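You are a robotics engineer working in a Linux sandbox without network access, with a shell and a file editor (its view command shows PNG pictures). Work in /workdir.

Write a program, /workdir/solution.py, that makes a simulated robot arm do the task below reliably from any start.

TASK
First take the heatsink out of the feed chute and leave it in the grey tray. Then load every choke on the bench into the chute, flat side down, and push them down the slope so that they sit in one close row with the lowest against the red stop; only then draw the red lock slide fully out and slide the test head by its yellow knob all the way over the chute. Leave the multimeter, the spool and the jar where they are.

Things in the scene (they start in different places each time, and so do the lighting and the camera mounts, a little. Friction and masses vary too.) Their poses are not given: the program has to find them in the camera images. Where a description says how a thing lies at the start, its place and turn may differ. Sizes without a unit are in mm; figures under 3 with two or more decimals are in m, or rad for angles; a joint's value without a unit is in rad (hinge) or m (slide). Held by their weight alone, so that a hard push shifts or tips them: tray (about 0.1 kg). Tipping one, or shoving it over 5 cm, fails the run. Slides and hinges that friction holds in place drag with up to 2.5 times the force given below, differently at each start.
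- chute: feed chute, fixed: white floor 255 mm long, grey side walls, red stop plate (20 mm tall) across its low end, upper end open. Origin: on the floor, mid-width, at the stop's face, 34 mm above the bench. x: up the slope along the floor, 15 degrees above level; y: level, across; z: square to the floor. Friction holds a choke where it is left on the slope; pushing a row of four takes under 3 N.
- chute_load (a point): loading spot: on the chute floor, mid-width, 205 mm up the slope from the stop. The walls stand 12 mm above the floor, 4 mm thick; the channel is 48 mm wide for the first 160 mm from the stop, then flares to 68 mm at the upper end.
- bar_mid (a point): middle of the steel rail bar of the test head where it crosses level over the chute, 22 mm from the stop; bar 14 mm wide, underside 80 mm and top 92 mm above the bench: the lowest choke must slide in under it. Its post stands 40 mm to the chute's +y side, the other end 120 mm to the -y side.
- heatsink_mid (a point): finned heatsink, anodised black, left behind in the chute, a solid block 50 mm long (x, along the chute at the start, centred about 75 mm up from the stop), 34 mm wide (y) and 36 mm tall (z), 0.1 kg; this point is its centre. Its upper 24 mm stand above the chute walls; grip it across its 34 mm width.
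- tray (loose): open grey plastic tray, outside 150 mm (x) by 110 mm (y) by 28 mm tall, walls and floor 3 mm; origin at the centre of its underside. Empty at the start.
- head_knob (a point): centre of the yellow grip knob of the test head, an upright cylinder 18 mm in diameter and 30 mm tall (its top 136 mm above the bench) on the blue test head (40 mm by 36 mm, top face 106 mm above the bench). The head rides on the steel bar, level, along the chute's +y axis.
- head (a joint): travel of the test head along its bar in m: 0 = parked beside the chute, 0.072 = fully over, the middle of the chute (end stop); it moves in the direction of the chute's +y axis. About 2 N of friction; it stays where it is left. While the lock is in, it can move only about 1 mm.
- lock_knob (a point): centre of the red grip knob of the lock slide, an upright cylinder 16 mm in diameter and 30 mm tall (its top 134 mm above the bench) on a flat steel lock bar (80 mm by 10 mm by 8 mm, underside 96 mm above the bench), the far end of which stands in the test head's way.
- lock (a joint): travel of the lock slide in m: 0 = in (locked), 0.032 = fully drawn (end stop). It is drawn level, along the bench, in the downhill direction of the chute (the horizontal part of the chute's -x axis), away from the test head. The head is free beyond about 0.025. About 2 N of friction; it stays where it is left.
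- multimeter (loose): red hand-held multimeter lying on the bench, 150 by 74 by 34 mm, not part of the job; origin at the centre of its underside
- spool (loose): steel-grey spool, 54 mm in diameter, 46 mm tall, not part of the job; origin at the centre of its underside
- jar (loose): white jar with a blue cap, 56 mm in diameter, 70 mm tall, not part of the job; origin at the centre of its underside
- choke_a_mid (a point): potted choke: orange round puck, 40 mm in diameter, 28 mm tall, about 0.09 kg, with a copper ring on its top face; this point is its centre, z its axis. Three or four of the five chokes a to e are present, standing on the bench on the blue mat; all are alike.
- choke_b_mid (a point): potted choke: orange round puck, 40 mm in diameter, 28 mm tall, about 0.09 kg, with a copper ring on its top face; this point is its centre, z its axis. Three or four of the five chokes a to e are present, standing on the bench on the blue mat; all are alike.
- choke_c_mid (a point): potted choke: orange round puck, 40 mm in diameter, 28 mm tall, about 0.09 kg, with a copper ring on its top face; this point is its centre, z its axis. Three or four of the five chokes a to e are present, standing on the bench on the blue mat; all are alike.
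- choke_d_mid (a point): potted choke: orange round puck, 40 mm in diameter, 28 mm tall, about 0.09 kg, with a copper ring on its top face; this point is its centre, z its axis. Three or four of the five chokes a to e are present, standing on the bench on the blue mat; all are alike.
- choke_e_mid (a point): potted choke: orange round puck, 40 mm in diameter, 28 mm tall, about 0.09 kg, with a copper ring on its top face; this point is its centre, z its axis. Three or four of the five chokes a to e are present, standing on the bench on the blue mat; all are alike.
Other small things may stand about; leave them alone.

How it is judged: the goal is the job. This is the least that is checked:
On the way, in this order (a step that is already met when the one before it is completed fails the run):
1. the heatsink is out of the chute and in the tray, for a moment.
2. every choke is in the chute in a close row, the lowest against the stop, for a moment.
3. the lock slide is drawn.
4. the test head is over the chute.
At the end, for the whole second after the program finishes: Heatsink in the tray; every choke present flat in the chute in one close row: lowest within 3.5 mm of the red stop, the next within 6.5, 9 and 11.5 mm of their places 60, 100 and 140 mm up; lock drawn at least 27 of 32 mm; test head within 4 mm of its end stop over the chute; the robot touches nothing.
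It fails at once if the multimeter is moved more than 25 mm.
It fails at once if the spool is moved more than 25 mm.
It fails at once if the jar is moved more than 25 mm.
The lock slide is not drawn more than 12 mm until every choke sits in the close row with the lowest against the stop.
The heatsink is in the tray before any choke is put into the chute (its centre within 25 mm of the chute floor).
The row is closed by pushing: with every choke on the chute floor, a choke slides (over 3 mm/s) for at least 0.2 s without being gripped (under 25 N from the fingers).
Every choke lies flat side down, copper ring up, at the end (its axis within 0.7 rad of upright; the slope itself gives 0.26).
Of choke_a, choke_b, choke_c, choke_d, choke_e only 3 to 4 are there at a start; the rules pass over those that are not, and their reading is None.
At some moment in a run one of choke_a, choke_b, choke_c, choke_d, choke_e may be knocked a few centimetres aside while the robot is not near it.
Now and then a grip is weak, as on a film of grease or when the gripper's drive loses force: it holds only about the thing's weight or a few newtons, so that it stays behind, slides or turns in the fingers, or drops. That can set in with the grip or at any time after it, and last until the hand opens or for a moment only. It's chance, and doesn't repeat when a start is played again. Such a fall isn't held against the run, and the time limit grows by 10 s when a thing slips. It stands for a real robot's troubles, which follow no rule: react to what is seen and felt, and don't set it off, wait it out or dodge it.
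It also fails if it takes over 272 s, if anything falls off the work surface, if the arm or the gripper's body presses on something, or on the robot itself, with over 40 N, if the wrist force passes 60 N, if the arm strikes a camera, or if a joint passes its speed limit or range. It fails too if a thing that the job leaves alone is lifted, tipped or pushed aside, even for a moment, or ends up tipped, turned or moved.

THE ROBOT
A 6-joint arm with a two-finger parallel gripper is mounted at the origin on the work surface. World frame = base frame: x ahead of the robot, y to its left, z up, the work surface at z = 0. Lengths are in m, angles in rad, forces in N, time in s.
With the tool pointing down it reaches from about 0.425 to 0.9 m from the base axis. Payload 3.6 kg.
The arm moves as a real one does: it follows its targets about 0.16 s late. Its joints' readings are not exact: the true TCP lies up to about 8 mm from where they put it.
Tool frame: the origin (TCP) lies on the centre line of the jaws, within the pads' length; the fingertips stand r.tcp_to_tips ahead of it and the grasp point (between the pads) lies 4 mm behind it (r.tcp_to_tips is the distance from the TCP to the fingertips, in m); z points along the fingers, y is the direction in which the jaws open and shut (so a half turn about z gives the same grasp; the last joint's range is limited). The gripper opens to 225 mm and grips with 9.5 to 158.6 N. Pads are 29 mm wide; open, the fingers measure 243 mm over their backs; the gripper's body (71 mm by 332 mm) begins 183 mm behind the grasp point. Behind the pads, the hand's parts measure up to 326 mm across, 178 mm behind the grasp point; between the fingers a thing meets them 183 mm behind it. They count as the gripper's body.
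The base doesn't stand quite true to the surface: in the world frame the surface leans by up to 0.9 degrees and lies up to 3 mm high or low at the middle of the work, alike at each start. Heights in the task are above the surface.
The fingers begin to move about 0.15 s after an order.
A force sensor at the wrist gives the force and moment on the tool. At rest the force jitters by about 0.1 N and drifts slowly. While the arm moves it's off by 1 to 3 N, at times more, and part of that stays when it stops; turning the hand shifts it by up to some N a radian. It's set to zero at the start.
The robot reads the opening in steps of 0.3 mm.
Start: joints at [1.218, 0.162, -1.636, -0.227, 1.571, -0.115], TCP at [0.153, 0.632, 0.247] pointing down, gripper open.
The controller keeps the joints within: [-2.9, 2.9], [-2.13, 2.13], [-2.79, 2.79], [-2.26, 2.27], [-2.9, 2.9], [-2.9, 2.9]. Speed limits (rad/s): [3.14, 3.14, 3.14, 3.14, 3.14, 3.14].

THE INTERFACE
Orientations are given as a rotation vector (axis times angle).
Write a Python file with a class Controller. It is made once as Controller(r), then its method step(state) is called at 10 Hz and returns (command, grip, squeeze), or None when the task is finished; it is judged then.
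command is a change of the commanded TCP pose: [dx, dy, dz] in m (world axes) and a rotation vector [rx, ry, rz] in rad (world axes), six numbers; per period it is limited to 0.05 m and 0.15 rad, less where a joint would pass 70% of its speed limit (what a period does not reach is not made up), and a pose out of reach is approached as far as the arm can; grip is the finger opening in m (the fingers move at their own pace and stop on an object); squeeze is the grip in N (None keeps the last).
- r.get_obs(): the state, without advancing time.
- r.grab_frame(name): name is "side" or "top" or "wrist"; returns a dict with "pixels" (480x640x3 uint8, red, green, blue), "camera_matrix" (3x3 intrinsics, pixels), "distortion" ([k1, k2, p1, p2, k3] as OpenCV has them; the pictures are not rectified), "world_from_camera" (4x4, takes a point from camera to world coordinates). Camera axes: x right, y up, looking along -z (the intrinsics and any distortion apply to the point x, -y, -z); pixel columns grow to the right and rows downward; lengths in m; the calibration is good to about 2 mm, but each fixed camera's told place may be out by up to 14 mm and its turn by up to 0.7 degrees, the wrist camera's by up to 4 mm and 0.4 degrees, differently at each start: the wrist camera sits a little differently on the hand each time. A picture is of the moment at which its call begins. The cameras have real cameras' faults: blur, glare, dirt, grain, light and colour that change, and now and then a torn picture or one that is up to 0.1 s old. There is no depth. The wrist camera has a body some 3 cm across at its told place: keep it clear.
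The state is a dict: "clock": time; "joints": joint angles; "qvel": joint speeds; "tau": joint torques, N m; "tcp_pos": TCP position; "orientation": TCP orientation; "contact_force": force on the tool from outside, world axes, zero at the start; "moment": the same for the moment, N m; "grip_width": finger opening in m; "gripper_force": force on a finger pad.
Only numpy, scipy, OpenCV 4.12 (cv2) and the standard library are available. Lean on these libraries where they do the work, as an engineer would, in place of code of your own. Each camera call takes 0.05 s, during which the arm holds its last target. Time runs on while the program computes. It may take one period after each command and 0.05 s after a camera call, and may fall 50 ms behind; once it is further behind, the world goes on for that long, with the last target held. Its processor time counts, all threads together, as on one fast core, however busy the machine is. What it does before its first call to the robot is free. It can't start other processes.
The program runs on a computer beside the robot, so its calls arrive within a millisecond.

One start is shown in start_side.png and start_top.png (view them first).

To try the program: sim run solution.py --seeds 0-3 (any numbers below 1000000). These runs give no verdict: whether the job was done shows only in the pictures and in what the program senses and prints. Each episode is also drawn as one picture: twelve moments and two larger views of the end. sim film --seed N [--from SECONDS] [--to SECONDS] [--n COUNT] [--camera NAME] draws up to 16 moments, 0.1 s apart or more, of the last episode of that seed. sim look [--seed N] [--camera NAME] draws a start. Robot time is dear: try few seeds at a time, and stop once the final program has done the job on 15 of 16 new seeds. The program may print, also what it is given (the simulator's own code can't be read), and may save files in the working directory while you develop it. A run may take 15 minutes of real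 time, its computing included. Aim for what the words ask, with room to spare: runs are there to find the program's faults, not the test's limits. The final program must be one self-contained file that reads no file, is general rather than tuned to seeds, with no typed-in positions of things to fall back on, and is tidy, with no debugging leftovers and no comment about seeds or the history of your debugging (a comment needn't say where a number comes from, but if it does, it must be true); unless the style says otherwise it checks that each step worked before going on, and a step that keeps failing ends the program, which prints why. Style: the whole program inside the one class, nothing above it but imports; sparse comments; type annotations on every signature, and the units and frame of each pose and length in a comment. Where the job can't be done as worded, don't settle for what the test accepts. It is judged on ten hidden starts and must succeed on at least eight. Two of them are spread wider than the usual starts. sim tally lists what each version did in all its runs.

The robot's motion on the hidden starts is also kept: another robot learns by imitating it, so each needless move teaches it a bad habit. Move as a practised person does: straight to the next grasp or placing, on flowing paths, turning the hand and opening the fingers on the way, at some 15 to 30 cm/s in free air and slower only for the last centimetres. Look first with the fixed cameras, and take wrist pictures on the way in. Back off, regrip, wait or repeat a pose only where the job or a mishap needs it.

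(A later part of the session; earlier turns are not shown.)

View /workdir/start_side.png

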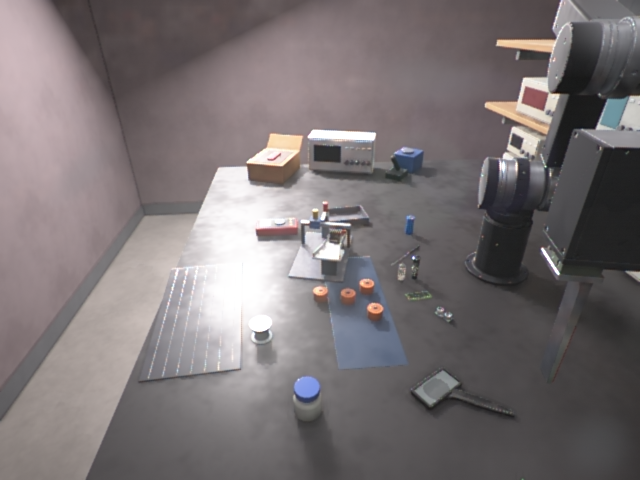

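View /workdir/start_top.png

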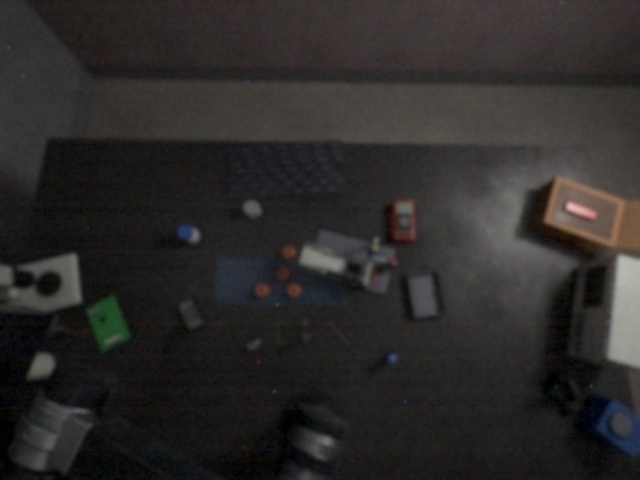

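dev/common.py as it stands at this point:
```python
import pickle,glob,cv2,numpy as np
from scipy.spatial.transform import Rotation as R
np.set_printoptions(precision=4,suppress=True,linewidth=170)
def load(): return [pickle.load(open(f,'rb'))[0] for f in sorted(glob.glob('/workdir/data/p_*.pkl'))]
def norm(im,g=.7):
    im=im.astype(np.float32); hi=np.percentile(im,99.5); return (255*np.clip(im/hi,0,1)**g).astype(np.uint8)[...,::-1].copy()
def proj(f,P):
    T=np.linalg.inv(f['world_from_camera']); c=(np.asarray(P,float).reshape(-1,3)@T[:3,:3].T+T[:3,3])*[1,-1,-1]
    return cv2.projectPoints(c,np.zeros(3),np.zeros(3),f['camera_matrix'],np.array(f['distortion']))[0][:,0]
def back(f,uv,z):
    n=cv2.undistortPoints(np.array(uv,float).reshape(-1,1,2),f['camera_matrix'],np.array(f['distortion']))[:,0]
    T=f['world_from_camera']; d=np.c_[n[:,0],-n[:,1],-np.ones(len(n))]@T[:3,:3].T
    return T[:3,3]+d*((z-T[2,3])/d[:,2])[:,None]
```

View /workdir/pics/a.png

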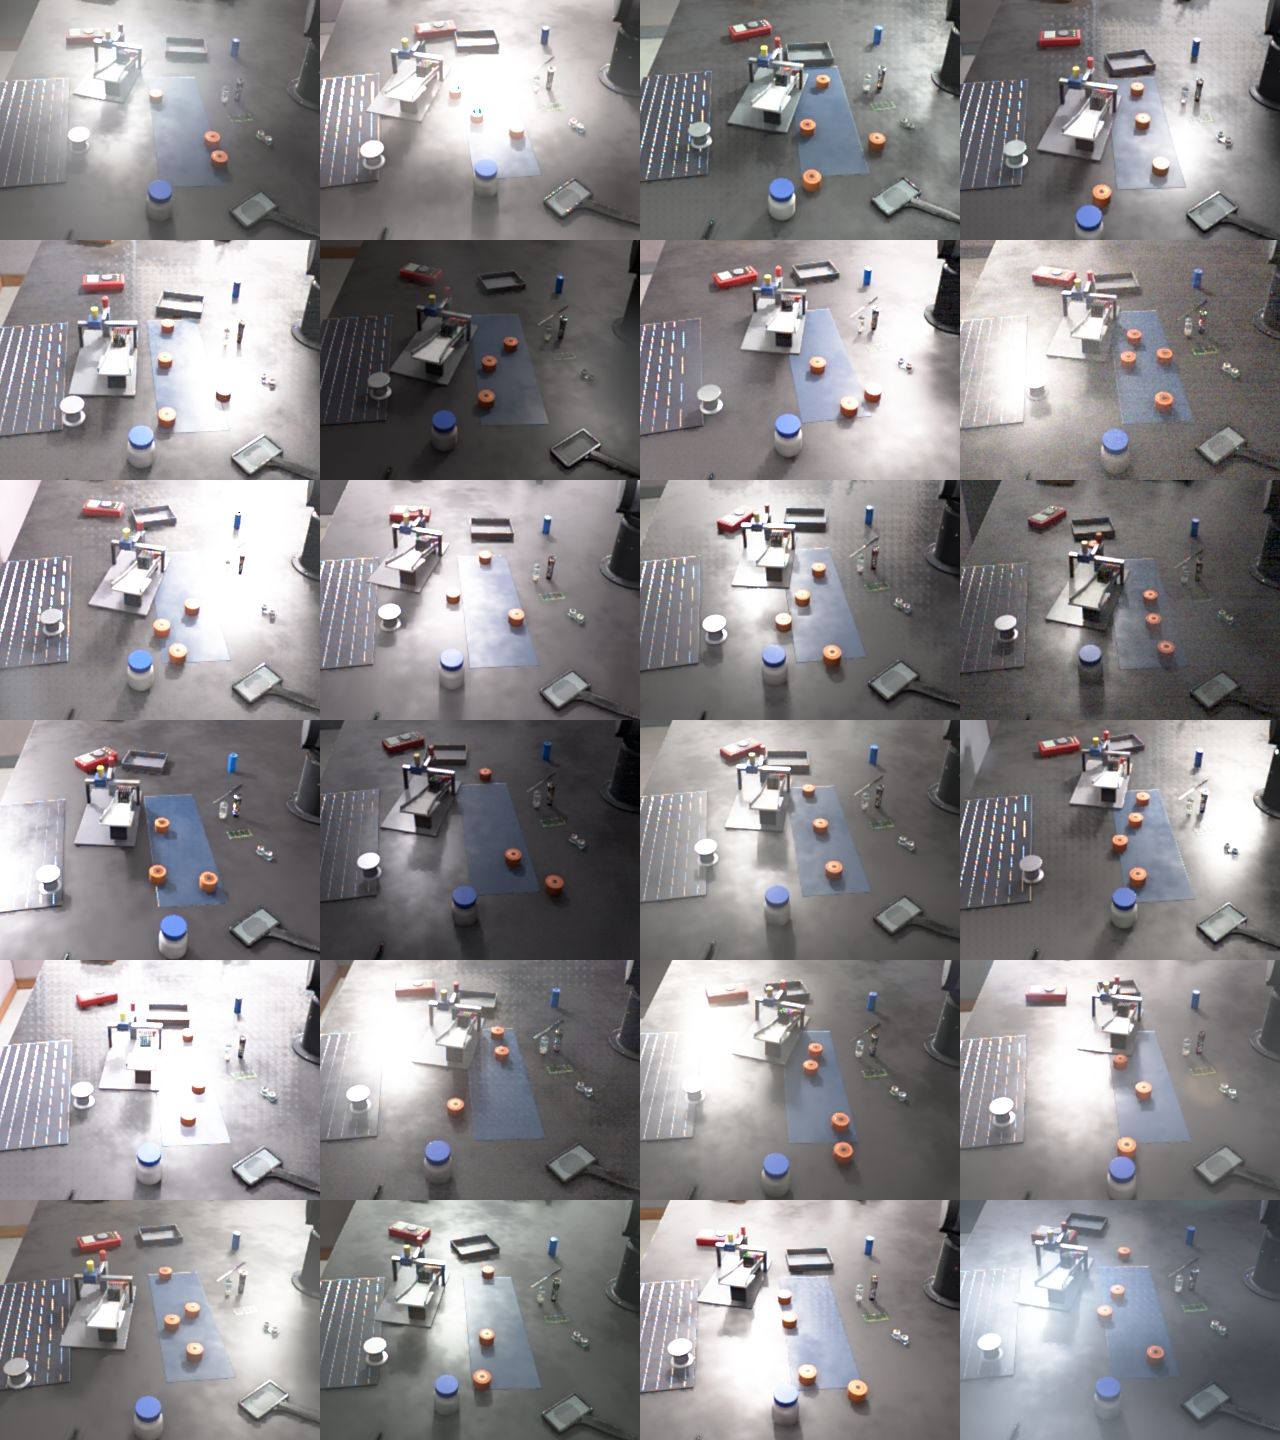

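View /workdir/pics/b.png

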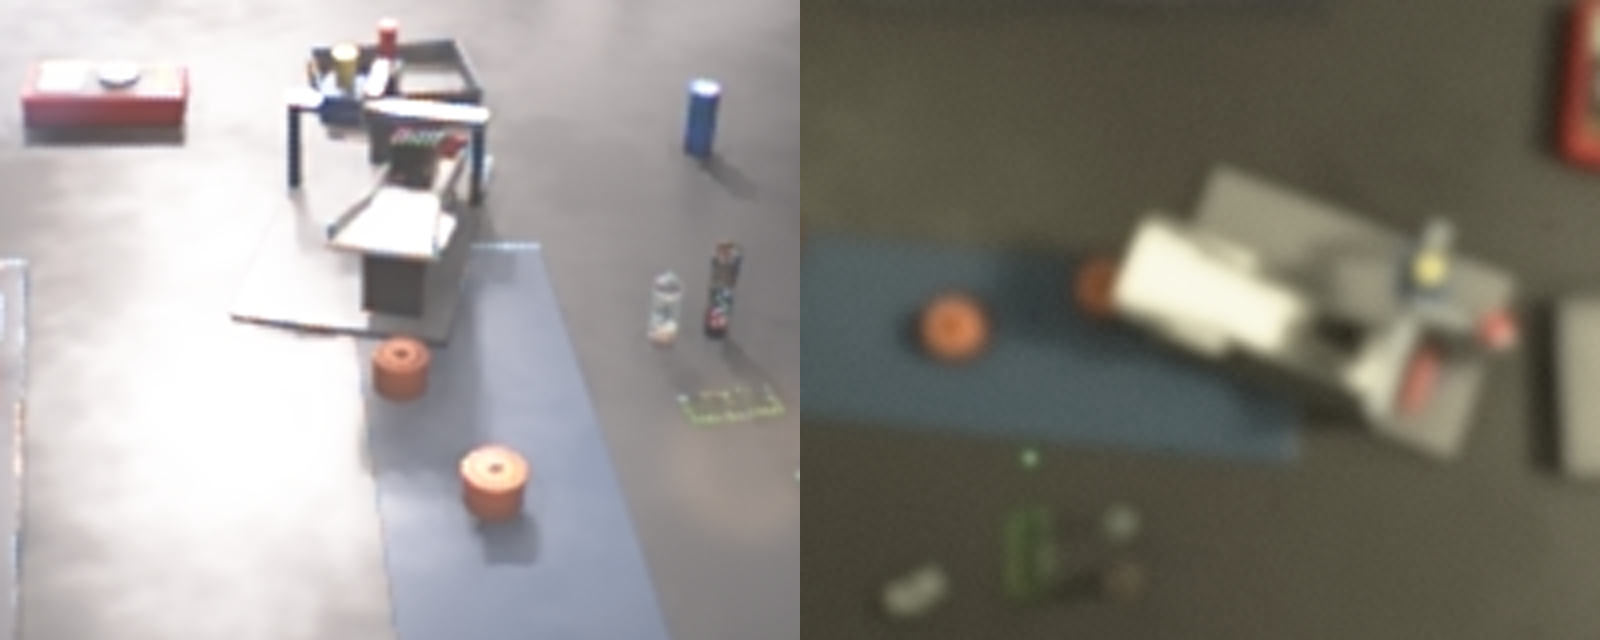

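```bash
cd /workdir; cat > solution.py <<'E'
from collections.abc import Callable, Generator
from itertools import product
from types import SimpleNamespace
from typing import Any

import cv2
import numpy as np
from scipy.spatial import cKDTree
from scipy.spatial.transform import Rotation


class Controller:
    """Clears and loads the feed chute, then draws the lock and slides the test head over.

    Lengths are in m, angles in rad, forces in N; a pose is a 4x4 matrix. Frames:
      world    the robot's base frame; meant wherever no other is named
      tool     origin at the TCP, z along the fingers, y along the jaws' travel
      fixture  origin on the bench under the stop's face, x level and uphill, z up
      chute    origin on the floor at the stop's face, x up the slope, z square to the floor
      choke    origin at the centre of its underside, z along its axis
    """

    SLOPE = np.radians(15)
    CHOKE_R, CHOKE_H = 0.020, 0.028
    PITCH, LAST_SLOT = 0.046, 0.222         # chute x: spacing and highest place of loaded chokes
    TIP_HEIGHT = 0.0148                     # choke z of the fingertips: clears the chute's walls
    PAD = 0.0145                            # tool x: half the pads' width
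    LOCK = (-0.0433, -0.0480, 0.134)        # fixture frame: top of the red knob, lock in
    HEAD = (0.0212, -0.0720, 0.136)         # fixture frame: top of the yellow knob, head parked
    SPEED, ACCEL, TURN_RATE = 0.28, 0.7, 1.0
    TRIES = 5
    GREY, RED, BLUE, AMBER = (0.33, 0.33, 0.33), (1, -1, 0), (-1, 0, 1), (0.7, 0.3, -1)

    def __init__(self, r: Any) -> None:
        self.r = r
        self.tips = r.tcp_to_tips
        self.slope = self._pose((0, 0, 0.034), (0, -self.SLOPE, 0))  # chute in the fixture frame
        self.fixture_edges = self._fixture_edges()
        self.choke_edges = self._cylinder_edges(self.CHOKE_R, self.CHOKE_H, self.AMBER)
        self.camera_fix = np.eye(4)         # true wrist camera in the frame of the told one
        self.fixture = np.eye(4)
        self.fixture_var = np.inf           # m^2; infinite until the wrist camera has seen it
        self.tray = np.eye(4)
        self.clutter = np.zeros((0, 2))     # xy of whatever else stands on the bench
        self.chokes: list[np.ndarray] = []  # undersides of the chokes on the bench
        self.row: list[float] = []          # chute x of the chokes in the chute
        self.total = 3
        self.state: dict = {}
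        self.sent = self.goal = np.eye(4)   # TCP pose last commanded, and wanted now
        self.grip, self.squeeze = 0.225, 20.0
        self.job = self._job()

    def step(self, state: dict) -> tuple[np.ndarray, float, float] | None:
        self.state = state
        try:
            next(self.job)
        except StopIteration:
            return None
        except RuntimeError as error:
            print(f"Giving up at {state['clock']:.1f} s: {error}")
            return None
        change = self._difference(self.goal, self.sent)
        change /= max(1, np.linalg.norm(change[:3]) / 0.045, np.linalg.norm(change[3:]) / 0.14)
        self.sent = self._shifted(self.sent, change)
        return change, self.grip, self.squeeze

    # ---- The job ----

    def _job(self) -> Generator:
        self.sent = self.goal = self._hand(self.state)
        self._survey()
        yield from self._clear_heatsink()
        yield from self._load_chokes()
        yield from self._close_row()
        yield from self._work_slide("lock", self.LOCK, 0.008, self.RED, (-1, 0, 0), 0.032)
        yield from self._work_slide("head", self.HEAD, 0.009, self.AMBER, (0, 1, 0), 0.072)
        yield from self._move(self._shifted(self.goal, (0, 0, 0.04, 0, 0, 0)))
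        self._say("done")

    def _say(self, text: str) -> None:
        print(f"{self.state['clock']:5.1f} s  {text}")

    def _clear_heatsink(self) -> Generator:
        place = SimpleNamespace(x=0.075)    # chute x of its centre

        def grasp() -> np.ndarray:
            return self._in_chute(place.x, 0.018 + self.tips)

        def track(left: float) -> np.ndarray | None:
            view = self._look("wrist")
            seen = left < 0.22 and self._see_fixture(view)
            self._see_chokes(view)
            if seen and left < 0.12:
                place.x = self._heatsink_in_chute(view)
            return grasp() if np.isfinite(self.fixture_var) else None

        for attempt in range(self.TRIES):
            self.grip = 0.060
            via = [self._apply(self._in_chute(place.x, 0.125), (0, 0, 0))]
            if attempt == 0:
                via.insert(0, self._apply(self.fixture, (0.30, 0.03, 0.21)))
            if not (yield from self._move(grasp(), via, track=track, watch=0.45, limit=10)):
                yield from self._withdraw(0.06)
                continue
            if not (yield from self._close(0.034, 40, self._see_fixture)):
                yield from self._withdraw(0.06)
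                continue
            held = np.linalg.inv(self.goal) @ self.fixture @ self.slope @ self._pose((place.x, 0, 0))
            if (yield from self._carry_to_tray(held)):
                self._say("heatsink in the tray")
                return
            self._say("the heatsink slipped")
            yield from self._withdraw(0.03)
        raise RuntimeError("the heatsink could not be brought to the tray")

    def _carry_to_tray(self, held: np.ndarray) -> Generator:
        """held: the heatsink's underside in the tool frame."""
        turn = self._yaw(self.goal) - self._yaw(self.tray)

        def target() -> np.ndarray:
            return self.tray @ self._pose((0, 0, 0.003), (0, 0, turn)) @ np.linalg.inv(held)

        def track(left: float) -> np.ndarray:
            view = self._look("wrist")
            self._see_tray(view)
            self._see_chokes(view)
            return target()

        yield from self._move(target(), self._route(target(), 0.03), track=track, watch=0.2,
                              limit=6, holding=0.034)
        if not self._holds(0.034):
            return False
        yield from self._open(0.052)
        return True

    def _load_chokes(self) -> Generator:
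        mishaps = 0
        while True:
            self.total = min(4, max(self.total, len(self.row) + len(self.chokes)))
            if len(self.row) >= self.total:
                return
            if mishaps > 2 * self.TRIES:
                raise RuntimeError("the chokes could not all be loaded")
            if not self.chokes:
                mishaps += 1
                yield from self._search(self._apply(self.fixture, (0.2, 0.12, 0)))
                continue
            held = yield from self._pick_choke()
            if held is None or not (yield from self._place_choke(held)):
                mishaps += 1
                self.grip = 0.064
                yield from self._search(self.goal[:3, 3])

    def _pick_choke(self) -> Generator:
        """Returns the gripped choke's pose in the tool frame, or None."""
        plans = [(*self._choose_grasp(spot), spot) for spot in self.chokes]
        _, turn, lean, spot = min(
            plans, key=lambda p: p[0] + 3 * np.linalg.norm(p[3] - self.goal[:3, 3]))
        aim = SimpleNamespace(spot=spot, turn=turn, lean=lean, seen=False)

        def grasp() -> np.ndarray:
            return self._choke_grasp(aim.spot, aim.turn, aim.lean)

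        def find(view: SimpleNamespace) -> None:
            near = [c for c in self._see_chokes(view) if np.linalg.norm(c - aim.spot) < 0.08]
            if near:
                now = min(near, key=lambda c: np.linalg.norm(c - aim.spot))
                aim.spot, aim.seen = now, True

        def track(left: float) -> np.ndarray | None:
            before = aim.spot
            find(self._look("wrist"))
            if np.linalg.norm(aim.spot - before) > 0.015 and left > 0.06:
                _, aim.turn, aim.lean = self._choose_grasp(aim.spot)
            self.grip = 0.062
            return grasp() if aim.seen else None

        if not (yield from self._move(grasp(), self._route(grasp(), 0.01), track=track,
                                      watch=0.2, limit=10)):
            self._say("the way to a choke is blocked, or it is gone")
            return None
        if not (yield from self._close(2 * self.CHOKE_R, 25, find)):
            self._say("missed a choke")
            return None
        self.chokes = [c for c in self.chokes if np.linalg.norm(c - aim.spot) > 0.03]
        held = np.linalg.inv(self.goal) @ self._on_bench(aim.spot, aim.turn)
        held[1, 3] = 0
        return held

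    def _place_choke(self, held: np.ndarray) -> Generator:
        """held: the choke's pose in the tool frame."""
        slot = self.LAST_SLOT - self.PITCH * (self.total - len(self.row) - 1)
        slot = max([slot] + [x + self.PITCH - 0.002 for x in self.row])
        target = self.fixture @ self.slope @ self._pose((slot, 0, 0)) @ np.linalg.inv(held)
        via = self._route(target, 0.026, (self.fixture @ self.slope)[:3, 2])
        yield from self._move(target, via, slow=0.018, limit=6, holding=2 * self.CHOKE_R)
        if not self._holds(2 * self.CHOKE_R):
            self._say("a choke slipped")
            return False
        self.grip = 0.054
        self._see_fixture(self._look("wrist"))
        yield from self._open(0.054)
        self.row.append(slot)
        self._say(f"choke {len(self.row)} of {self.total} in the chute")
        return True

    def _search(self, spot: np.ndarray) -> Generator:
        """Looks down from above a point and takes stock of the chokes afresh."""
        target = self._on_bench(spot, 0) @ self._pose((0, 0, 0.19), (np.pi, 0, 0))
        yield from self._move(target, self._route(target, 0.01)[:1])
        yield from self._wait(2)
        self._see_chokes(self._look("wrist"))

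    def _close_row(self) -> Generator:
        end = 2 * self.CHOKE_R * len(self.row) + self.PAD   # chute x of the TCP, row closed
        behind = max(self.row) + self.CHOKE_R + self.PAD + 0.008
        yield from self._move(self._in_chute(behind, 0.016 + self.tips), slow=0)
        self.grip = 0.004
        yield from self._wait(15, lambda: self.state["grip_width"] < 0.022)
        via = [self._in_chute(behind - 0.012, 0.009 + self.tips)[:3, 3]]
        yield from self._move(self._in_chute(end - 0.006, 0.009 + self.tips), via, speed=0.11,
                              slow=0.013, creep=0.015, limit=8)
        self._say("row closed")
        yield from self._move(self._in_chute(end + 0.006, 0.025 + self.tips), slow=0)

    def _work_slide(self, name: str, knob: tuple, radius: float, colour: tuple, axis: tuple,
                    stroke: float) -> Generator:
        """knob: its top at zero travel, axis: its direction of travel, both in the fixture frame."""
        def grasp(travel: float) -> np.ndarray:
            place = np.add(knob, travel * np.array(axis)) - (0, 0, 0.021 - self.tips)
            return self.fixture @ self._pose(place, (np.pi, 0, 0))

        def track(left: float) -> np.ndarray:
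            self._see_fixture(self._look("wrist"))
            return grasp(travel)

        travel = 0.0
        for _ in range(self.TRIES):
            self.grip = 0.038
            via = self._route(grasp(travel), 0.008)
            if not (yield from self._move(grasp(travel), via, track=track, watch=0.07, limit=10)):
                yield from self._withdraw(0.04)
                continue
            if (yield from self._close(2 * radius, 20, self._see_fixture)):
                yield from self._move(grasp(stroke + 0.003), speed=0.09, slow=0.008, creep=0.015,
                                      limit=12, holding=2 * radius)
            self.grip = 0.038
            yield
            seen = self._knob_travel(self._look("wrist"), knob, radius, colour, axis, stroke)
            yield from self._open(0.038)
            self._say(f"{name} at {seen}")
            if seen is not None and seen > stroke - 0.0025:
                return
            travel = travel if seen is None else seen
        raise RuntimeError(f"the {name} did not reach its end stop")

    # ---- Grasps and routes ----

    def _in_chute(self, x: float, z: float) -> np.ndarray:
        """TCP pose square to the floor at (x, 0, z) of the chute frame, jaws across the channel."""
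        return self.fixture @ self.slope @ self._pose((x, 0, z), (np.pi, 0, 0))

    def _on_bench(self, spot: np.ndarray, turn: float) -> np.ndarray:
        """Upright frame on the bench (or the base plate) under spot, turned from the fixture's."""
        x, y, _ = self._apply(np.linalg.inv(self.fixture), spot)
        on_plate = -0.06 < x < 0.218 and -0.12 < y < 0.045
        return self.fixture @ self._pose((x, y, 0.007 * on_plate), (0, 0, turn))

    def _choke_grasp(self, spot: np.ndarray, turn: float, lean: float) -> np.ndarray:
        """TCP pose for the choke at spot; however the hand leans, the pads end at TIP_HEIGHT."""
        corner = np.sign(lean) * min(self.PAD, 0.005 + self.PAD * (1 - abs(lean) / 0.45) ** 2)
        lowest = self._pose((corner, 0, self.TIP_HEIGHT), (0, lean, 0))
        tool = self._pose((-np.sign(lean) * self.PAD, 0, self.tips), (np.pi, 0, 0))
        return self._on_bench(spot, turn) @ lowest @ tool

    def _choose_grasp(self, spot: np.ndarray) -> tuple[float, float, float]:
        """Returns cost, turn and lean of the least awkward grasp that has room."""
        rise = np.arange(0, 0.13, 0.012)
        fingers = np.array([(x, side * y, self.tips - z) for x in (-self.PAD, 0, self.PAD)
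                            for side in (-1, 1) for y in (0.031, 0.041) for z in rise])
        rim = self._circle(self.CHOKE_R, 0.02, 8)
        options = []
        for turn, lean in product(np.radians(np.arange(-105, 91, 15)), (0, 0.2, 0.35, 0.5, -0.25)):
            if abs(np.arctan2(spot[1], spot[0]) - 0.14 - self._yaw(self.fixture) - turn) > 2.75:
                continue
            hand = self._choke_grasp(spot, turn, lean)
            way_out = (spot + rim)[None] - rise[2:, None, None] * hand[:3, 2]
            options.append((0.5 * abs(turn) + 3 * abs(lean), turn, lean,
                            np.vstack([self._apply(hand, fingers), *way_out])))
        best = (np.inf, 0.0, 0.0)
        for cost, turn, lean, points in sorted(options, key=lambda o: o[0]):
            if cost >= best[0]:
                break
            cost += (max(0, 0.008 - self._room(points, spot)) / 0.004) ** 2
            best = min(best, (cost, turn, lean))
        return best

    def _room(self, points: np.ndarray, but: np.ndarray) -> float:
        """Least distance of the points from the things on the bench, except the one at but."""
        chute = self.fixture @ self.slope
        boxes = [(chute, (-0.006, -0.028, -0.03), (0.16, 0.028, 0.012)),
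                 (chute, (0.158, -0.041, -0.006), (0.255, 0.041, 0.012)),
                 (self.fixture, (0.013, -0.12, 0), (0.029, 0.046, 0.092)),
                 (self.fixture, (-0.062, -0.092, 0), (0.042, -0.036, 0.136)),
                 (self.tray, (-0.077, -0.057, 0), (0.077, 0.057, 0.028))]
        room = []
        for frame, low, high in boxes:
            local = self._apply(np.linalg.inv(frame), points)
            room.append(np.maximum(low - local, local - high).max(1).min())
        for choke in self.chokes:
            if np.linalg.norm(choke - but) > 0.02:
                away = points - choke
                room.append(np.maximum(np.hypot(*away.T[:2]) - self.CHOKE_R,
                                       away[:, 2] - self.CHOKE_H).min())
        if len(self.clutter):
            gap = cKDTree(self.clutter).query(points[:, :2])[0]
            room.append(np.maximum(0.5 * gap - 0.002, points[:, 2] - 0.07).min())
        return min(room)

    def _route(self, target: np.ndarray, hang: float, up: np.ndarray | None = None) -> list:
        """Two corner points, above the start and above target, high enough for a load that
        reaches hang below the TCP. The way out is along the fingers; the way in is along
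        the fingers too unless up is given."""
        ends = [(self.goal[:3, 3], -self.goal[:3, 2]),
                (target[:3, 3], -target[:3, 2] if up is None else up)]
        line = np.linspace(ends[0][0], ends[1][0], 40)
        x, y, _ = self._apply(np.linalg.inv(self.fixture), line).T
        tops = np.full(len(line), 0.05)
        if len(self.clutter):
            tops[cKDTree(self.clutter).query(line[:, :2])[0] < 0.06] = 0.075
        chute = (x > -0.04) & (x < 0.29) & (abs(y) < 0.085)
        tops[chute] = np.clip(0.07 + 0.27 * x[chute], 0.092, 0.125)
        tops[(x > -0.11) & (x < 0.055) & (y > -0.14) & (y < -0.004)] = 0.136
        level = tops.max() + hang + 0.02 + self.fixture[2, 3]
        return [p + d * max(0.045 * (p[2] < level), (level - p[2]) / d[2], 0) for p, d in ends]

    # ---- Motion ----

    def _move(self, target: np.ndarray, via: list | tuple = (), speed: float = SPEED,
              slow: float = 0.012, creep: float = 0.05, limit: float = 25.0,
              holding: float | None = None, watch: float = 0.0,
              track: Callable[[float], np.ndarray | None] | None = None) -> Generator:
        """Flows through the corner points via to the TCP pose target, the last slow metres at
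        speed creep. Within watch of the end, track(way left) gives the target as now seen, or
        None while it has not been seen. Returns False if stopped short: by a force over limit,
        by the loss of a thing holding wide, or because the target was never seen."""
        points, along, turned, times = self._plan(target, via, speed, slow, creep)
        start, force = self.goal, self.state["contact_force"]
        turn = self._difference(target, start)[3:]
        wanted, shift = np.zeros(6), np.zeros(6)
        clock, seen, held_up, last_look, done = 0.0, track is None, 0, -np.inf, 0.0
        settled = 0
        while settled < 2:
            left, period = along[-1] - done, 0.1
            due = self.state["clock"] - last_look > 0.3
            if track and due and 0.012 < left < watch and done > min(0.04, along[-1] / 3):
                last_look, period = self.state["clock"], 0.13
                now = track(left)
                if now is not None:
                    wanted, seen = self._difference(now, target), True
            gap = wanted - shift
            shift += gap * min(0.55, 0.015 / (np.linalg.norm(gap * (1, 1, 1, .15, .15, .15)) + 1e-9))
            off = np.linalg.norm(gap * (1, 1, 0, 0.05, 0.05, 0.05))
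            if left < 0.05 and (not seen or off > 0.003 + 0.25 * left):
                held_up += 1
                if held_up > 25:
                    return False
            else:
                clock += period
            done = np.interp(clock, times, along)
            position = [np.interp(done, along, axis) for axis in points.T]
            pose = self._shifted(start, (*(position - start[:3, 3]),
                                         *(turn * np.interp(done, along, turned))))
            self.goal = self._shifted(pose, shift)
            settled += clock >= times[-1]
            yield
            if holding and not self._holds(holding):
                return False
            near = along[-1] - done < slow + 0.015
            if np.linalg.norm(self.state["contact_force"] - force) > (limit if near else max(limit, 15)):
                self.goal = self._hand(self.state)
                return False
        return True

    def _plan(self, target: np.ndarray, via: list | tuple, speed: float, slow: float,
              creep: float) -> tuple[np.ndarray, np.ndarray, np.ndarray, np.ndarray]:
        """Returns the path's points, their distance along it, share of the turn made, and time."""
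        corners = [self.goal[:3, 3]]
        for point in via:
            if min(np.linalg.norm(point - end) for end in (corners[-1], target[:3, 3])) > 0.003:
                corners.append(point)
        corners.append(target[:3, 3] + 1e-6)
        path = [corners[0]]
        u = np.linspace(0, 1, 14)[:, None]
        for a, b, c in zip(corners, corners[1:], corners[2:]):
            p, q = (b + (e - b) * min(0.5, 0.06 / np.linalg.norm(e - b)) for e in (a, c))
            path.extend((1 - u) ** 2 * p + 2 * u * (1 - u) * b + u ** 2 * q)
        path = np.array([*path, corners[-1]])
        length = np.r_[0, np.cumsum(np.linalg.norm(np.diff(path, axis=0), axis=1))]
        along = np.linspace(0, length[-1], 8 + int(length[-1] / 0.002))
        points = np.stack([np.interp(along, length, axis) for axis in path.T], 1)
        ds, margin = along[1], min(0.025, along[-1] / 4)
        share = np.clip((along - margin) / (along[-1] - 2 * margin), 0, 1)
        turned = share * share * (3 - 2 * share)
        angle = np.linalg.norm(self._difference(target, self.goal)[3:])
        bend = np.linalg.norm(np.gradient(np.gradient(points, axis=0), axis=0), axis=1) / ds ** 2
        v = np.minimum(np.sqrt(1.5 * self.ACCEL / (bend + 1e-9)),
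                       self.TURN_RATE * ds / (angle * np.gradient(turned) + 1e-12))
        v = np.minimum(v, np.where(along > along[-1] - slow, creep, speed))
        v[[0, -1]] = 0
        reach = 2 * self.ACCEL * along
        v = np.sqrt(np.minimum(np.minimum.accumulate(v * v - reach) + reach,
                               np.minimum.accumulate((v * v + reach)[::-1])[::-1] - reach).clip(0))
        return points, along, turned, np.r_[0, np.cumsum(2 * ds / (v[1:] + v[:-1]))]

    def _withdraw(self, distance: float) -> Generator:
        self.grip = 0.06
        yield from self._move(self.goal @ self._pose((0, 0, -distance)), slow=0)

    def _wait(self, periods: int, until: Callable[[], bool] = bool) -> Generator:
        for _ in range(periods):
            if until():
                return
            yield

    def _close(self, width: float, squeeze: float,
               look: Callable[[SimpleNamespace], Any]) -> Generator:
        """Grips a thing of this width, handing look a still wrist picture meanwhile."""
        self.grip, self.squeeze = 0.0, squeeze
        yield
        look(self._look("wrist"))
        yield from self._wait(10, lambda: self.state["gripper_force"] > 0.5 * squeeze
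                              or self.state["grip_width"] < width - 0.006)
        return self._holds(width)

    def _holds(self, width: float) -> bool:
        return abs(self.state["grip_width"] - width) < 0.004

    def _open(self, width: float) -> Generator:
        self.grip = width
        yield from self._wait(10, lambda: self.state["grip_width"] > width - 0.012)

    # ---- Finding things ----

    def _survey(self) -> None:
        self._calibrate(self._look("wrist"))
        for _ in range(self.TRIES):
            top = self._look("top")
            top.image = (top.image + self._look("top").image) / 2
            if self._find_fixture(top) and self._find_tray(top):
                break
        else:
            raise RuntimeError("the top camera does not show the chute and the tray")
        self.chokes = self._bench_discs(top, 0.5)
        self._find_clutter(top)
        self._say(f"found the chute, the tray and {len(self.chokes)} chokes")

    def _calibrate(self, view: SimpleNamespace) -> None:
        """Finds where the wrist camera really sits from where it sees the red pads."""
        edges = []
        for side in (1, -1):
            y = side * view.width / 2
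            corners = [(0.011, y, self.tips), (-0.014, y, self.tips), (-0.014, y, -0.085)]
            edges.append(self._edges(corners[::side], self.RED, drop=0, step=0.0025))
        seen_hand = np.linalg.inv(view.camera) @ view.hand

        def place(q: np.ndarray) -> np.ndarray:
            return view.camera @ np.linalg.inv(self._pose(q[:3], q[3:])) @ seen_hand

        view.free[:] = 1
        q, quality = self._fit(view, np.vstack(edges), place, [0.003] * 3 + [0.004] * 3, (8, 5, 3, 2))
        if quality > 0.4:
            self.camera_fix = self._pose(q[:3], q[3:])

    def _find_fixture(self, top: SimpleNamespace) -> bool:
        """Matches the white floor, the red stop and the two knobs in the top picture."""
        r, g, b = cv2.split(top.image)
        floor = [(x, y, 1 / 8) for x in (0.125, 0.16, 0.195, 0.227) for y in (-0.016, 0.016)]
        floor += [(x, side * y, -1 / 12) for x, y in ((0.266, 0.02), (0.23, 0.06), (0.19, 0.06))
                  for side in (-1, 1)]
        red = self._peaks(r - np.maximum(g, b), 9)
        parts = [(self._peaks(r + g + b, 25), 0.085, floor),
                 (red, 0.053, [(-0.008, y, 0.15) for y in (-0.015, 0, 0.015)]),
                 (red, 0.13, [(*self.LOCK[:2], 0.3)]),
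                 (self._peaks(np.minimum(r, g) - b, 9), 0.13, [(*self.HEAD[:2], 0.4)])]
        maps = [self._bench_map(top, image, z) for image, z, _ in parts]
        maps = [np.clip(m / np.percentile(m, 99.7), 0, 1) for m in maps]
        score, self.fixture = self._match(
            [[(m, *point) for m, part in zip(maps, parts) for point in part[2]]], 2 * np.pi)
        return score > 1.0

    def _find_tray(self, top: SimpleNamespace) -> bool:
        """Matches a floor that is lighter than its walls on all four sides."""
        level = self._bench_map(top, np.log(top.image.min(2) + 0.05), 0.012)
        red = self._bench_map(top, self._peaks(top.image[..., 0] - top.image[..., 1], 41), 0.03)
        local = self._apply(np.linalg.inv(self.fixture), self._grid(0.0))
        taken = (abs(local[..., 0] - 0.095) < 0.17) & (abs(local[..., 1] + 0.037) < 0.09)
        taken |= red > 0.5 * np.percentile(red, 99.9)
        taken = cv2.dilate(taken.astype(np.float32), np.ones((9, 9), np.uint8))
        sides = []
        for sign, t in product((-1, 1), [np.linspace(-1, 1, 4)]):
            for inner, outer in (([(sign * 0.055, 0.035 * k) for k in t], (sign * 0.022, 0)),
                                 ([(0.05 * k, sign * 0.035) for k in t], (0, sign * 0.022))):
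                sides.append([(level, x, y, 0.25) for x, y in inner] + [(taken, 0, 0, -1)]
                             + [(level, x + outer[0], y + outer[1], -0.25) for x, y in inner])
        score, self.tray = self._match(sides, np.pi)
        return score > 0.04

    def _find_clutter(self, top: SimpleNamespace) -> None:
        light = self._bench_map(top, self._peaks(top.image, 25).max(2), 0.045)
        points = self._grid(0.045)[light > 0.4 * np.percentile(light, 99.7)]
        x, y, _ = self._apply(np.linalg.inv(self.fixture), points).T
        other = (abs(x - 0.095) > 0.18) | (abs(y + 0.037) > 0.105)
        other &= (abs(self._apply(np.linalg.inv(self.tray), points)[:, :2]) > (0.085, 0.065)).any(1)
        for choke in self.chokes:
            other &= np.linalg.norm(points[:, :2] - choke[:2], axis=1) > 0.034
        self.clutter = points[other, :2]

    def _see_fixture(self, view: SimpleNamespace) -> bool:
        """Fits the fixture's edges in a wrist picture and blends the result in."""
        first = self.fixture_var > 0.004 ** 2
        middle = self._pose((0.1, 0, 0.07))
        before = self.fixture @ middle

        def place(q: np.ndarray) -> np.ndarray:
            return self._shifted(before, q) @ np.linalg.inv(middle)

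        if first:
            grid = np.array([(x, y, 0, 0, 0, a) for x, y, a in product(
                *[np.arange(-0.036, 0.037, 0.003)] * 2, np.arange(-0.09, 0.1, 0.03))])
            q, quality = self._fit(view, self.fixture_edges, place,
                                   (0.02, 0.02, 0.003, 0.001, 0.001, 0.05), (7, 4, 2), grid, 70)
        else:
            q, quality = self._fit(view, self.fixture_edges, place,
                                   (0.005, 0.005, 0.003, 0.003, 0.003, 0.01), (7, 4, 2), least=50)
        if quality < 0.5:
            return False
        noise = 0.0005 ** 2 + (0.04 * view.speed) ** 2
        gain = 1 / (1 + noise / (self.fixture_var + 0.001 ** 2))
        moved = place(gain * q) @ np.linalg.inv(self.fixture)
        if first:
            # The top camera's error is much the same for everything it showed.
            nudge = gain * q[:3] * (1, 1, 0)
            self.tray[:3, 3] += nudge
            self.clutter = self.clutter + nudge[:2]
        self.fixture, self.fixture_var = moved @ self.fixture, gain * noise
        return True

    def _see_tray(self, view: SimpleNamespace) -> bool:
        rim = [(x * 0.075, y * 0.055, 0.028) for x, y in ((-1, -1), (1, -1), (1, 1), (-1, 1), (-1, -1))]
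        before = self._on_bench(self.tray[:3, 3], self._yaw(self.tray) - self._yaw(self.fixture))

        def place(q: np.ndarray) -> np.ndarray:
            return before @ self._pose((q[0], q[1], 0), (0, 0, q[2]))

        grid = np.array(list(product(*[np.arange(-0.018, 0.019, 0.002)] * 2, (-0.08, 0, 0.08))))
        q, quality = self._fit(view, self._edges(rim, self.GREY, drop=0), place, (0.01, 0.01, 0.1),
                               (4, 2), grid, 45)
        self.tray = place(q) if quality > 0.5 else before
        return quality > 0.5

    def _heatsink_in_chute(self, view: SimpleNamespace) -> float:
        """Chute x of the middle of the darkest heatsink-long stretch of the channel."""
        xs = np.arange(0.035, 0.2, 0.001)
        frame = self.fixture @ self.slope @ self._pose((0, 0, 0.02))
        strip = self._rectify(view, view.image.mean(2), frame, xs, np.arange(-0.012, 0.013, 0.002))
        return xs[np.convolve(strip.mean(0), np.ones(55), "valid").argmin() + 27]

    def _orange(self, view: SimpleNamespace) -> np.ndarray:
        r, g, b = cv2.split(view.image)
        hue = (g - b) / np.maximum(r - b, 1e-3)
        return ((r - b > 0.05 + 0.17 * r) & (hue > 0.12) & (hue < 0.93)).astype(np.float32)

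    def _bench_discs(self, view: SimpleNamespace, least: float) -> list[np.ndarray]:
        """Undersides of the chokes on the bench, roughly, from choke-sized orange patches."""
        cover = self._bench_map(view, self._orange(view) * self._bench_seen(view), self.CHOKE_H - 0.008)
        radius = np.hypot(*np.mgrid[-9:10, -9:10]) * 0.004
        disc, ring = radius < 0.019, (radius > 0.029) & (radius < 0.037)
        score = cv2.filter2D(cover, -1, disc / disc.sum() - 0.8 * ring / ring.sum())
        grid = self._grid(0.0)
        score[abs(np.hypot(grid[..., 0], grid[..., 1]) - 0.65) > 0.3] = 0
        spots = []
        while score.max() > least and len(spots) < 6:
            row, column = np.unravel_index(score.argmax(), score.shape)
            spots.append(self._on_bench(grid[row, column], 0)[:3, 3])
            cv2.circle(score, (int(column), int(row)), 8, 0, -1)
        return spots

    def _bench_seen(self, view: SimpleNamespace) -> np.ndarray:
        """Mask of the pixels hidden neither by the hand nor by the chute and its load."""
        seen = view.free.copy()
        for ends, half, top in (((-0.01, 0.16), 0.028, 0.03), ((0.16, 0.25), 0.03, 0.03 * bool(self.row))):
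            block = list(product(ends, (-half, half), (0, top)))
            self._blank(view, seen, self._apply(self.fixture @ self.slope, block))
        return seen

    def _see_chokes(self, view: SimpleNamespace) -> list[np.ndarray]:
        """Brings the list of bench chokes up to date; returns those seen in this wrist picture."""
        found = []
        for spot in self._bench_discs(view, 0.3):
            def place(q: np.ndarray, spot: np.ndarray = spot) -> np.ndarray:
                return self._pose(spot + q)

            q, quality = self._fit(view, self.choke_edges, place, (0.01, 0.01, 1e-4), (7, 3, 2), least=16)
            if quality > 0.5 and all(np.linalg.norm(spot + q - c) > 0.03 for c in found):
                found.append(spot + q)
        seen = cv2.erode(self._bench_seen(view), np.ones((25, 25), np.uint8), borderValue=0)
        unseen = []
        for choke in self.chokes:
            u, v = self._project(view, choke + (0, 0, 0.02)).clip(0, (639, 479)).astype(int)
            if not seen[v, u] and all(np.linalg.norm(choke - c) > 0.037 for c in found):
                unseen.append(choke)
        self.chokes = found + unseen
        return found

    def _knob_travel(self, view: SimpleNamespace, knob: tuple, radius: float, colour: tuple,
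                     axis: tuple, stroke: float) -> float | None:
        """How far the knob has gone along axis from its place knob (fixture frame)."""
        self._see_fixture(view)
        edges = self._cylinder_edges(radius, 0.0, colour)

        def place(q: np.ndarray) -> np.ndarray:
            return self.fixture @ self._pose(np.add(knob, (guess + q[0]) * np.array(axis)) + (q[1], q[2], 0))

        view.free[:376] = 1
        fits = []
        for guess in np.linspace(0, stroke, 1 + round(stroke / 0.008)):
            q, quality = self._fit(view, edges, place, (0.005, 0.0003, 0.0003), (6, 3, 2))
            fits.append((quality, guess + q[0]))
        quality, travel = max(fits)
        return travel if quality > 0.45 else None

    # ---- Pictures ----

    def _look(self, name: str) -> SimpleNamespace:
        state = self.r.get_obs()
        frame = self.r.grab_frame(name)
        image = cv2.GaussianBlur(frame["pixels"].astype(np.float32), (0, 0), 0.7)
        image /= max(np.percentile(image[:380:4, ::4], 99), 8)
        view = SimpleNamespace(
            image=image, matrix=frame["camera_matrix"], distortion=frame["distortion"],
            camera=frame["world_from_camera"], free=np.ones(image.shape[:2], np.uint8),
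            hand=self._hand(state), width=state["grip_width"],
            speed=0.6 * np.linalg.norm(state["qvel"][:5]))
        if name == "wrist":
            view.camera = view.camera @ self.camera_fix
            view.free[376:] = 0
            view.free[352:, abs(np.arange(640) - 323) > 1150 * view.width] = 0
            for side in (1, -1):
                finger = [(x, side * (view.width / 2 + y), z) for x in (-0.016, 0.016)
                          for y, z in ((-0.001, 0.01), (0.01, 0.01), (-0.001, -0.17), (0.022, -0.17))]
                self._blank(view, view.free, self._apply(view.hand, finger))
        return view

    @staticmethod
    def _project(view: SimpleNamespace, points: np.ndarray) -> np.ndarray:
        """Pixels of world points; cv2.projectPoints is too slow for whole maps."""
        c = (points - view.camera[:3, 3]) @ view.camera[:3, :3]
        depth = np.maximum(-c[..., 2], 0.01)
        x, y = c[..., 0] / depth, -c[..., 1] / depth
        k1, k2, p1, p2, k3 = view.distortion
        r = np.minimum(x * x + y * y, 1.3)
        gain, k = 1 + r * (k1 + r * (k2 + r * k3)), view.matrix
        return np.stack([k[0, 0] * (x * gain + 2 * p1 * x * y + p2 * (r + 2 * x * x)) + k[0, 2],
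                         k[1, 1] * (y * gain + 2 * p2 * x * y + p1 * (r + 2 * y * y)) + k[1, 2]], -1)

    def _blank(self, view: SimpleNamespace, mask: np.ndarray, points: np.ndarray) -> None:
        cv2.fillConvexPoly(mask, cv2.convexHull(self._project(view, points).astype(np.int32)), 0)

    def _rectify(self, view: SimpleNamespace, image: np.ndarray, frame: np.ndarray,
                 xs: np.ndarray, ys: np.ndarray) -> np.ndarray:
        """Samples the picture on the xy plane of frame; rows follow ys, columns xs."""
        x, y = np.meshgrid(xs, ys)
        pixels = self._project(view, self._apply(frame, np.stack([x, y, 0 * x], -1)))
        return cv2.remap(image, pixels.astype(np.float32), None, cv2.INTER_LINEAR)

    @staticmethod
    def _grid(z: float) -> np.ndarray:
        """World points 4 mm apart at height z over the arm's workspace; rows follow y."""
        x, y = np.meshgrid(np.arange(0.2, 1.05, 0.004), np.arange(-0.66, 0.66, 0.004))
        return np.stack([x, y, np.full_like(x, z)], -1)

    def _bench_map(self, view: SimpleNamespace, image: np.ndarray, z: float) -> np.ndarray:
        pixels = self._project(view, self._grid(z)).astype(np.float32)
        return cv2.remap(image, pixels, None, cv2.INTER_LINEAR)

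    @staticmethod
    def _peaks(image: np.ndarray, size: int) -> np.ndarray:
        return cv2.morphologyEx(image, cv2.MORPH_TOPHAT, np.ones((size, size), np.uint8))

    def _match(self, groups: list, span: float) -> tuple[float, np.ndarray]:
        """Best score and pose on the bench of a pattern of (bench map, x, y, weight) probes,
        x and y in the pattern's frame. The score is that of the weakest group of probes."""
        grid, pad = self._grid(0.0), 70
        padded = {id(m): np.pad(m, pad) for group in groups for m, *_ in group}
        rows, columns = grid.shape[:2]
        reachable = abs(np.hypot(grid[..., 0], grid[..., 1]) - 0.65) < 0.26
        reachable &= (abs(grid[..., 1]) < 0.57) & (grid[..., 0] > 0.29)
        best = (-np.inf, np.eye(4))
        for yaw in np.arange(0, span, np.radians(4)):
            c, s = np.cos(yaw) / 0.004, np.sin(yaw) / 0.004
            sums = [sum(w * padded[id(m)][pad + round(s * x + c * y):, pad + round(c * x - s * y):]
                        [:rows, :columns] for m, x, y, w in group) for group in groups]
            score = (0.7 * np.min(sums, 0) + 0.3 * np.mean(sums, 0)) * reachable
            at = np.unravel_index(score.argmax(), score.shape)
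            if score[at] > best[0]:
                best = (score[at], self._pose(grid[at], (0, 0, yaw)))
        return best

    # ---- Edge models: rows of point, tangent, colour weights, signed flag, drop ----

    @staticmethod
    def _edges(corners: Any, colour: tuple, signed: bool = True, drop: float = np.nan,
               step: float = 0.004) -> np.ndarray:
        """Samples a top face's outline, given anticlockwise. If signed, the colour is stronger
        inside. Where the side face shows, the silhouette lies drop lower (nan: unknown)."""
        rows, corners = [], np.array(corners, float)
        for a, b in zip(corners, corners[1:]):
            length = np.linalg.norm(b - a)
            count = max(1, round(length / step))
            rows += [(*(a + (b - a) * (i + 0.5) / count), *((b - a) / length), *colour, signed, drop)
                     for i in range(count)]
        return np.array(rows)

    @staticmethod
    def _circle(radius: float, z: float, count: int) -> np.ndarray:
        a = np.linspace(0, 2 * np.pi, count + 1)
        return np.c_[radius * np.cos(a), radius * np.sin(a), np.full(count + 1, z)]

    def _cylinder_edges(self, radius: float, height: float, colour: tuple) -> np.ndarray:
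        return self._edges(self._circle(radius, height, 40), colour, drop=height)

    def _fixture_edges(self) -> np.ndarray:
        """The edges of the parts that never move, in the fixture frame."""
        sloped = [  # chute frame, mm
            ((162, -40.6, 0), (225, -40.6, 0), self.GREY, True),
            ((225, 40.6, 0), (162, 40.6, 0), self.GREY, True),
            ((255, -30, 0), (255, 30, 0), self.GREY, True),
            ((159, -31, 0), (159, -39, 0), self.GREY, True),
            ((159, 39, 0), (159, 31, 0), self.GREY, True),
            ((45, -28.1, 12), (155, -28.1, 12), self.GREY, False),
            ((155, 28.1, 12), (45, 28.1, 12), self.GREY, False),
            ((-7, 26, 20), (-7, -26, 20), self.RED, True)]
        level = [  # fixture frame, mm
            ((28, -35, 92), (28, 42, 92), self.GREY, False),
            ((14.1, 42, 92), (14.1, -35, 92), self.GREY, False),
            ((27, 44.6, 92), (15, 44.6, 92), self.GREY, False),
            ((15, -119.6, 92), (27, -119.6, 92), self.GREY, False),
            ((28, -119, 92), (28, -100, 92), self.GREY, False),
            ((14.1, -100, 92), (14.1, -119, 92), self.GREY, False),
            ((-58, -119.6, 7.3), (0, -119.6, 7.3), self.GREY, True),
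            ((60, -119.6, 7.3), (215, -119.6, 7.3), self.GREY, True),
            ((-60.7, 42, 7.3), (-60.7, -118, 7.3), self.GREY, True),
            ((0, 45.3, 7.3), (-58, 45.3, 7.3), self.GREY, True),
            ((218.5, -118, 7.3), (218.5, -60, 7.3), self.GREY, True)]
        return np.vstack([self._edges(self._apply(frame, np.array([a, b]) / 1000), colour, signed)
                          for frame, lines in ((self.slope, sloped), (np.eye(4), level))
                          for a, b, colour, signed in lines])

    def _fit(self, view: SimpleNamespace, edges: np.ndarray, place: Callable, sigma: Any,
             reaches: tuple, grid: np.ndarray | None = None,
             least: int = 8) -> tuple[np.ndarray, float]:
        """Finds the q that lays the edges, posed at place(q), on those in the picture; sigma is
        the prior spread of q. Starts from the best row of grid, then searches each of reaches
        (pixels) in turn. Returns q and the share of visible edge points that found a match."""
        prior = np.array(sigma, float) ** -2
        q = np.zeros(len(prior))
        for reach in reaches if grid is None else (0, *reaches):
            shown = self._visible(view, edges, place(q))
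            if len(shown) < least:
                return q, 0.0
            pixels, normals, slopes = self._profiles(view, shown, place(q), reach or 60)
            jacobian = np.stack([
                ((self._project(view, self._apply(place(q + d), shown[:, :3])) - pixels)
                 * normals).sum(1) / 1e-4 for d in np.eye(len(q)) * 1e-4], 1)
            index = np.arange(len(shown))
            if not reach:
                votes = cv2.dilate(np.sqrt(slopes.clip(0, 0.2)).astype(np.float32), np.ones((1, 3)))
                offsets = (grid @ jacobian[::2].T + 61.5).astype(int).clip(0, 122)
                q = grid[votes[index[::2], offsets].sum(1).argmax()]
                continue
            steps, mid = np.arange(-reach, reach + 1), slopes[:, 1:-1]
            peak = np.where((mid >= slopes[:, :-2]) & (mid > slopes[:, 2:]), mid, 0)
            j = (peak * np.exp(-0.7 * (steps / reach) ** 2)).argmax(1)
            a, b, c = (slopes[index, j + k] for k in range(3))
            offset = steps[j] + np.clip(0.5 * (a - c) / np.minimum(a - 2 * b + c, -1e-9), -0.5, 0.5)
            strength = np.clip(peak[index, j] / 0.05, 0, 1) ** 2
            change = np.zeros(len(q))
            for scale in np.geomspace(reach, max(0.5, reach / 4), 5):
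                weight = strength / (1 + ((offset - jacobian @ change) / scale) ** 2) ** 2
                change = np.linalg.solve(jacobian.T @ (jacobian * weight[:, None]) + np.diag(prior),
                                         jacobian.T @ (weight * offset) - prior * q)
            q = q + change
        return q, float(np.mean(strength * (abs(offset - jacobian @ change) < 1.2)))

    def _visible(self, view: SimpleNamespace, edges: np.ndarray, pose: np.ndarray) -> np.ndarray:
        """The silhouette points of a model that lie in the picture, clear of the hand."""
        edges = edges.copy()
        eye = self._apply(np.linalg.inv(pose), view.camera[:3, 3]) - edges[:, :3]
        facing = edges[:, 4] * eye[:, 0] - edges[:, 3] * eye[:, 1] > 0.03 * np.linalg.norm(eye, axis=1)
        edges[facing, 2] -= edges[facing, 10]
        edges = edges[np.isfinite(edges[:, 2])]
        pixels = self._project(view, self._apply(pose, edges[:, :3])).round().astype(int)
        keep = ((pixels > 5) & (pixels < (634, 474))).all(1)
        keep[keep] = view.free[pixels[keep, 1], pixels[keep, 0]] > 0
        return edges[keep]

    def _profiles(self, view: SimpleNamespace, edges: np.ndarray, pose: np.ndarray,
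                  reach: int) -> tuple[np.ndarray, np.ndarray, np.ndarray]:
        """Pixels and inward normals of edge points, and the colour's slope along each normal."""
        pixels = self._project(view, self._apply(pose, edges[:, :3]))
        tangents = self._project(view, self._apply(pose, edges[:, :3] + 1e-4 * edges[:, 3:6])) - pixels
        tangents /= np.linalg.norm(tangents, axis=1, keepdims=True)
        normals = tangents[:, ::-1] * (1, -1)
        lines = pixels[:, None] + normals[:, None] * np.arange(-reach - 2.0, reach + 3)[:, None]
        colours = sum(cv2.remap(view.image, (lines + k * tangents[:, None]).astype(np.float32), None,
                                cv2.INTER_LINEAR, borderMode=cv2.BORDER_REPLICATE) for k in (-1.5, 0, 1.5))
        values = np.einsum("nkc,nc->nk", colours, edges[:, 6:9]) / 3
        slopes = values[:, 2:] - values[:, :-2]
        return pixels, normals, np.where(edges[:, 9:10] > 0, slopes, abs(slopes))

    # ---- Poses ----

    @staticmethod
    def _pose(position: Any, rotation: Any = (0, 0, 0)) -> np.ndarray:
        pose = np.eye(4)
        pose[:3, :3] = cv2.Rodrigues(np.array(rotation, float))[0]
        pose[:3, 3] = position
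        return pose

    def _hand(self, state: dict) -> np.ndarray:
        return self._pose(state["tcp_pos"], state["orientation"])

    @staticmethod
    def _apply(pose: np.ndarray, points: Any) -> np.ndarray:
        return np.asarray(points, float) @ pose[:3, :3].T + pose[:3, 3]

    @staticmethod
    def _yaw(pose: np.ndarray) -> float:
        return np.arctan2(pose[1, 0], pose[0, 0])

    def _shifted(self, pose: np.ndarray, change: Any) -> np.ndarray:
        """pose moved by change[:3] and turned about its origin by change[3:], in world axes."""
        result = self._pose(pose[:3, 3] + change[:3], change[3:])
        result[:3, :3] = result[:3, :3] @ pose[:3, :3]
        return result

    @staticmethod
    def _difference(a: np.ndarray, b: np.ndarray) -> np.ndarray:
        """The change that _shifted needs to take b to a."""
        return np.r_[a[:3, 3] - b[:3, 3], Rotation.from_matrix(a[:3, :3] @ b[:3, :3].T).as_rotvec()]
E
cat > dev/fake.py <<'E'
import sys; sys.path.insert(0,'/workdir')
from common import *
from solution import Controller
import time
class Fake:
    tcp_to_tips=.008
    def get_obs(s): return s.f['st']
    def grab_frame(s,n): return s.f
def look(c,f): c.r.f=f; c.state=f['st']; return c._look(f['name'])
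def dots(im,c,v,P,col=(0,255,0),k=1):
    for u in c._project(v,np.array(P,float).reshape(-1,3)): cv2.circle(im,tuple(((u+.5)*k-.5).round().astype(int)),1,col,-1)
E
cat > dev/ttop.py <<'E'
from fake import *
D=load(); fs=[d[1] for d in D]
for p in sorted(glob.glob('data/top/*.png'))+['start_top.png']: fs.append(dict(D[0][1],pixels=cv2.imread(p)[...,::-1].copy()))
ims=[]
for f in fs:
    c=Controller(Fake()); v=look(c,f); sc=[]; m=c._match
    def mm(*a): r=m(*a); sc.append(r[0]); return r
    c._match=mm; t=time.process_time()
    c._find_fixture(v); c._find_tray(v); c.chokes=c._bench_discs(v,.5); c._find_clutter(v)
    t1=time.process_time(); g=[np.round(c._choose_grasp(s),2) for s in c.chokes]
    print(np.array(sc),len(c.chokes),round(t1-t,2),round(time.process_time()-t1,2),*g)
    im=norm(f['pixels']); dots(im,c,v,np.c_[c.clutter,c.clutter[:,0]*0+.045],(255,0,255)); dots(im,c,v,c._apply(c.fixture,c.fixture_edges[::3,:3]))
    dots(im,c,v,c._apply(c.tray,[(x*.075,y*.055,.028) for x in(-1,0,1) for y in(-1,0,1)]),(0,255,255))
    for s in c.chokes: dots(im,c,v,s+c._circle(.025,.028,10),(255,255,0))
    ims.append(im[130:370,140:520])
ims+=[ims[0]*0]*4
cv2.imwrite('pics/a.png',np.vstack([np.hstack(ims[i:i+5]) for i in range(0,35,5)]))
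E
python3 dev/ttop.py
```

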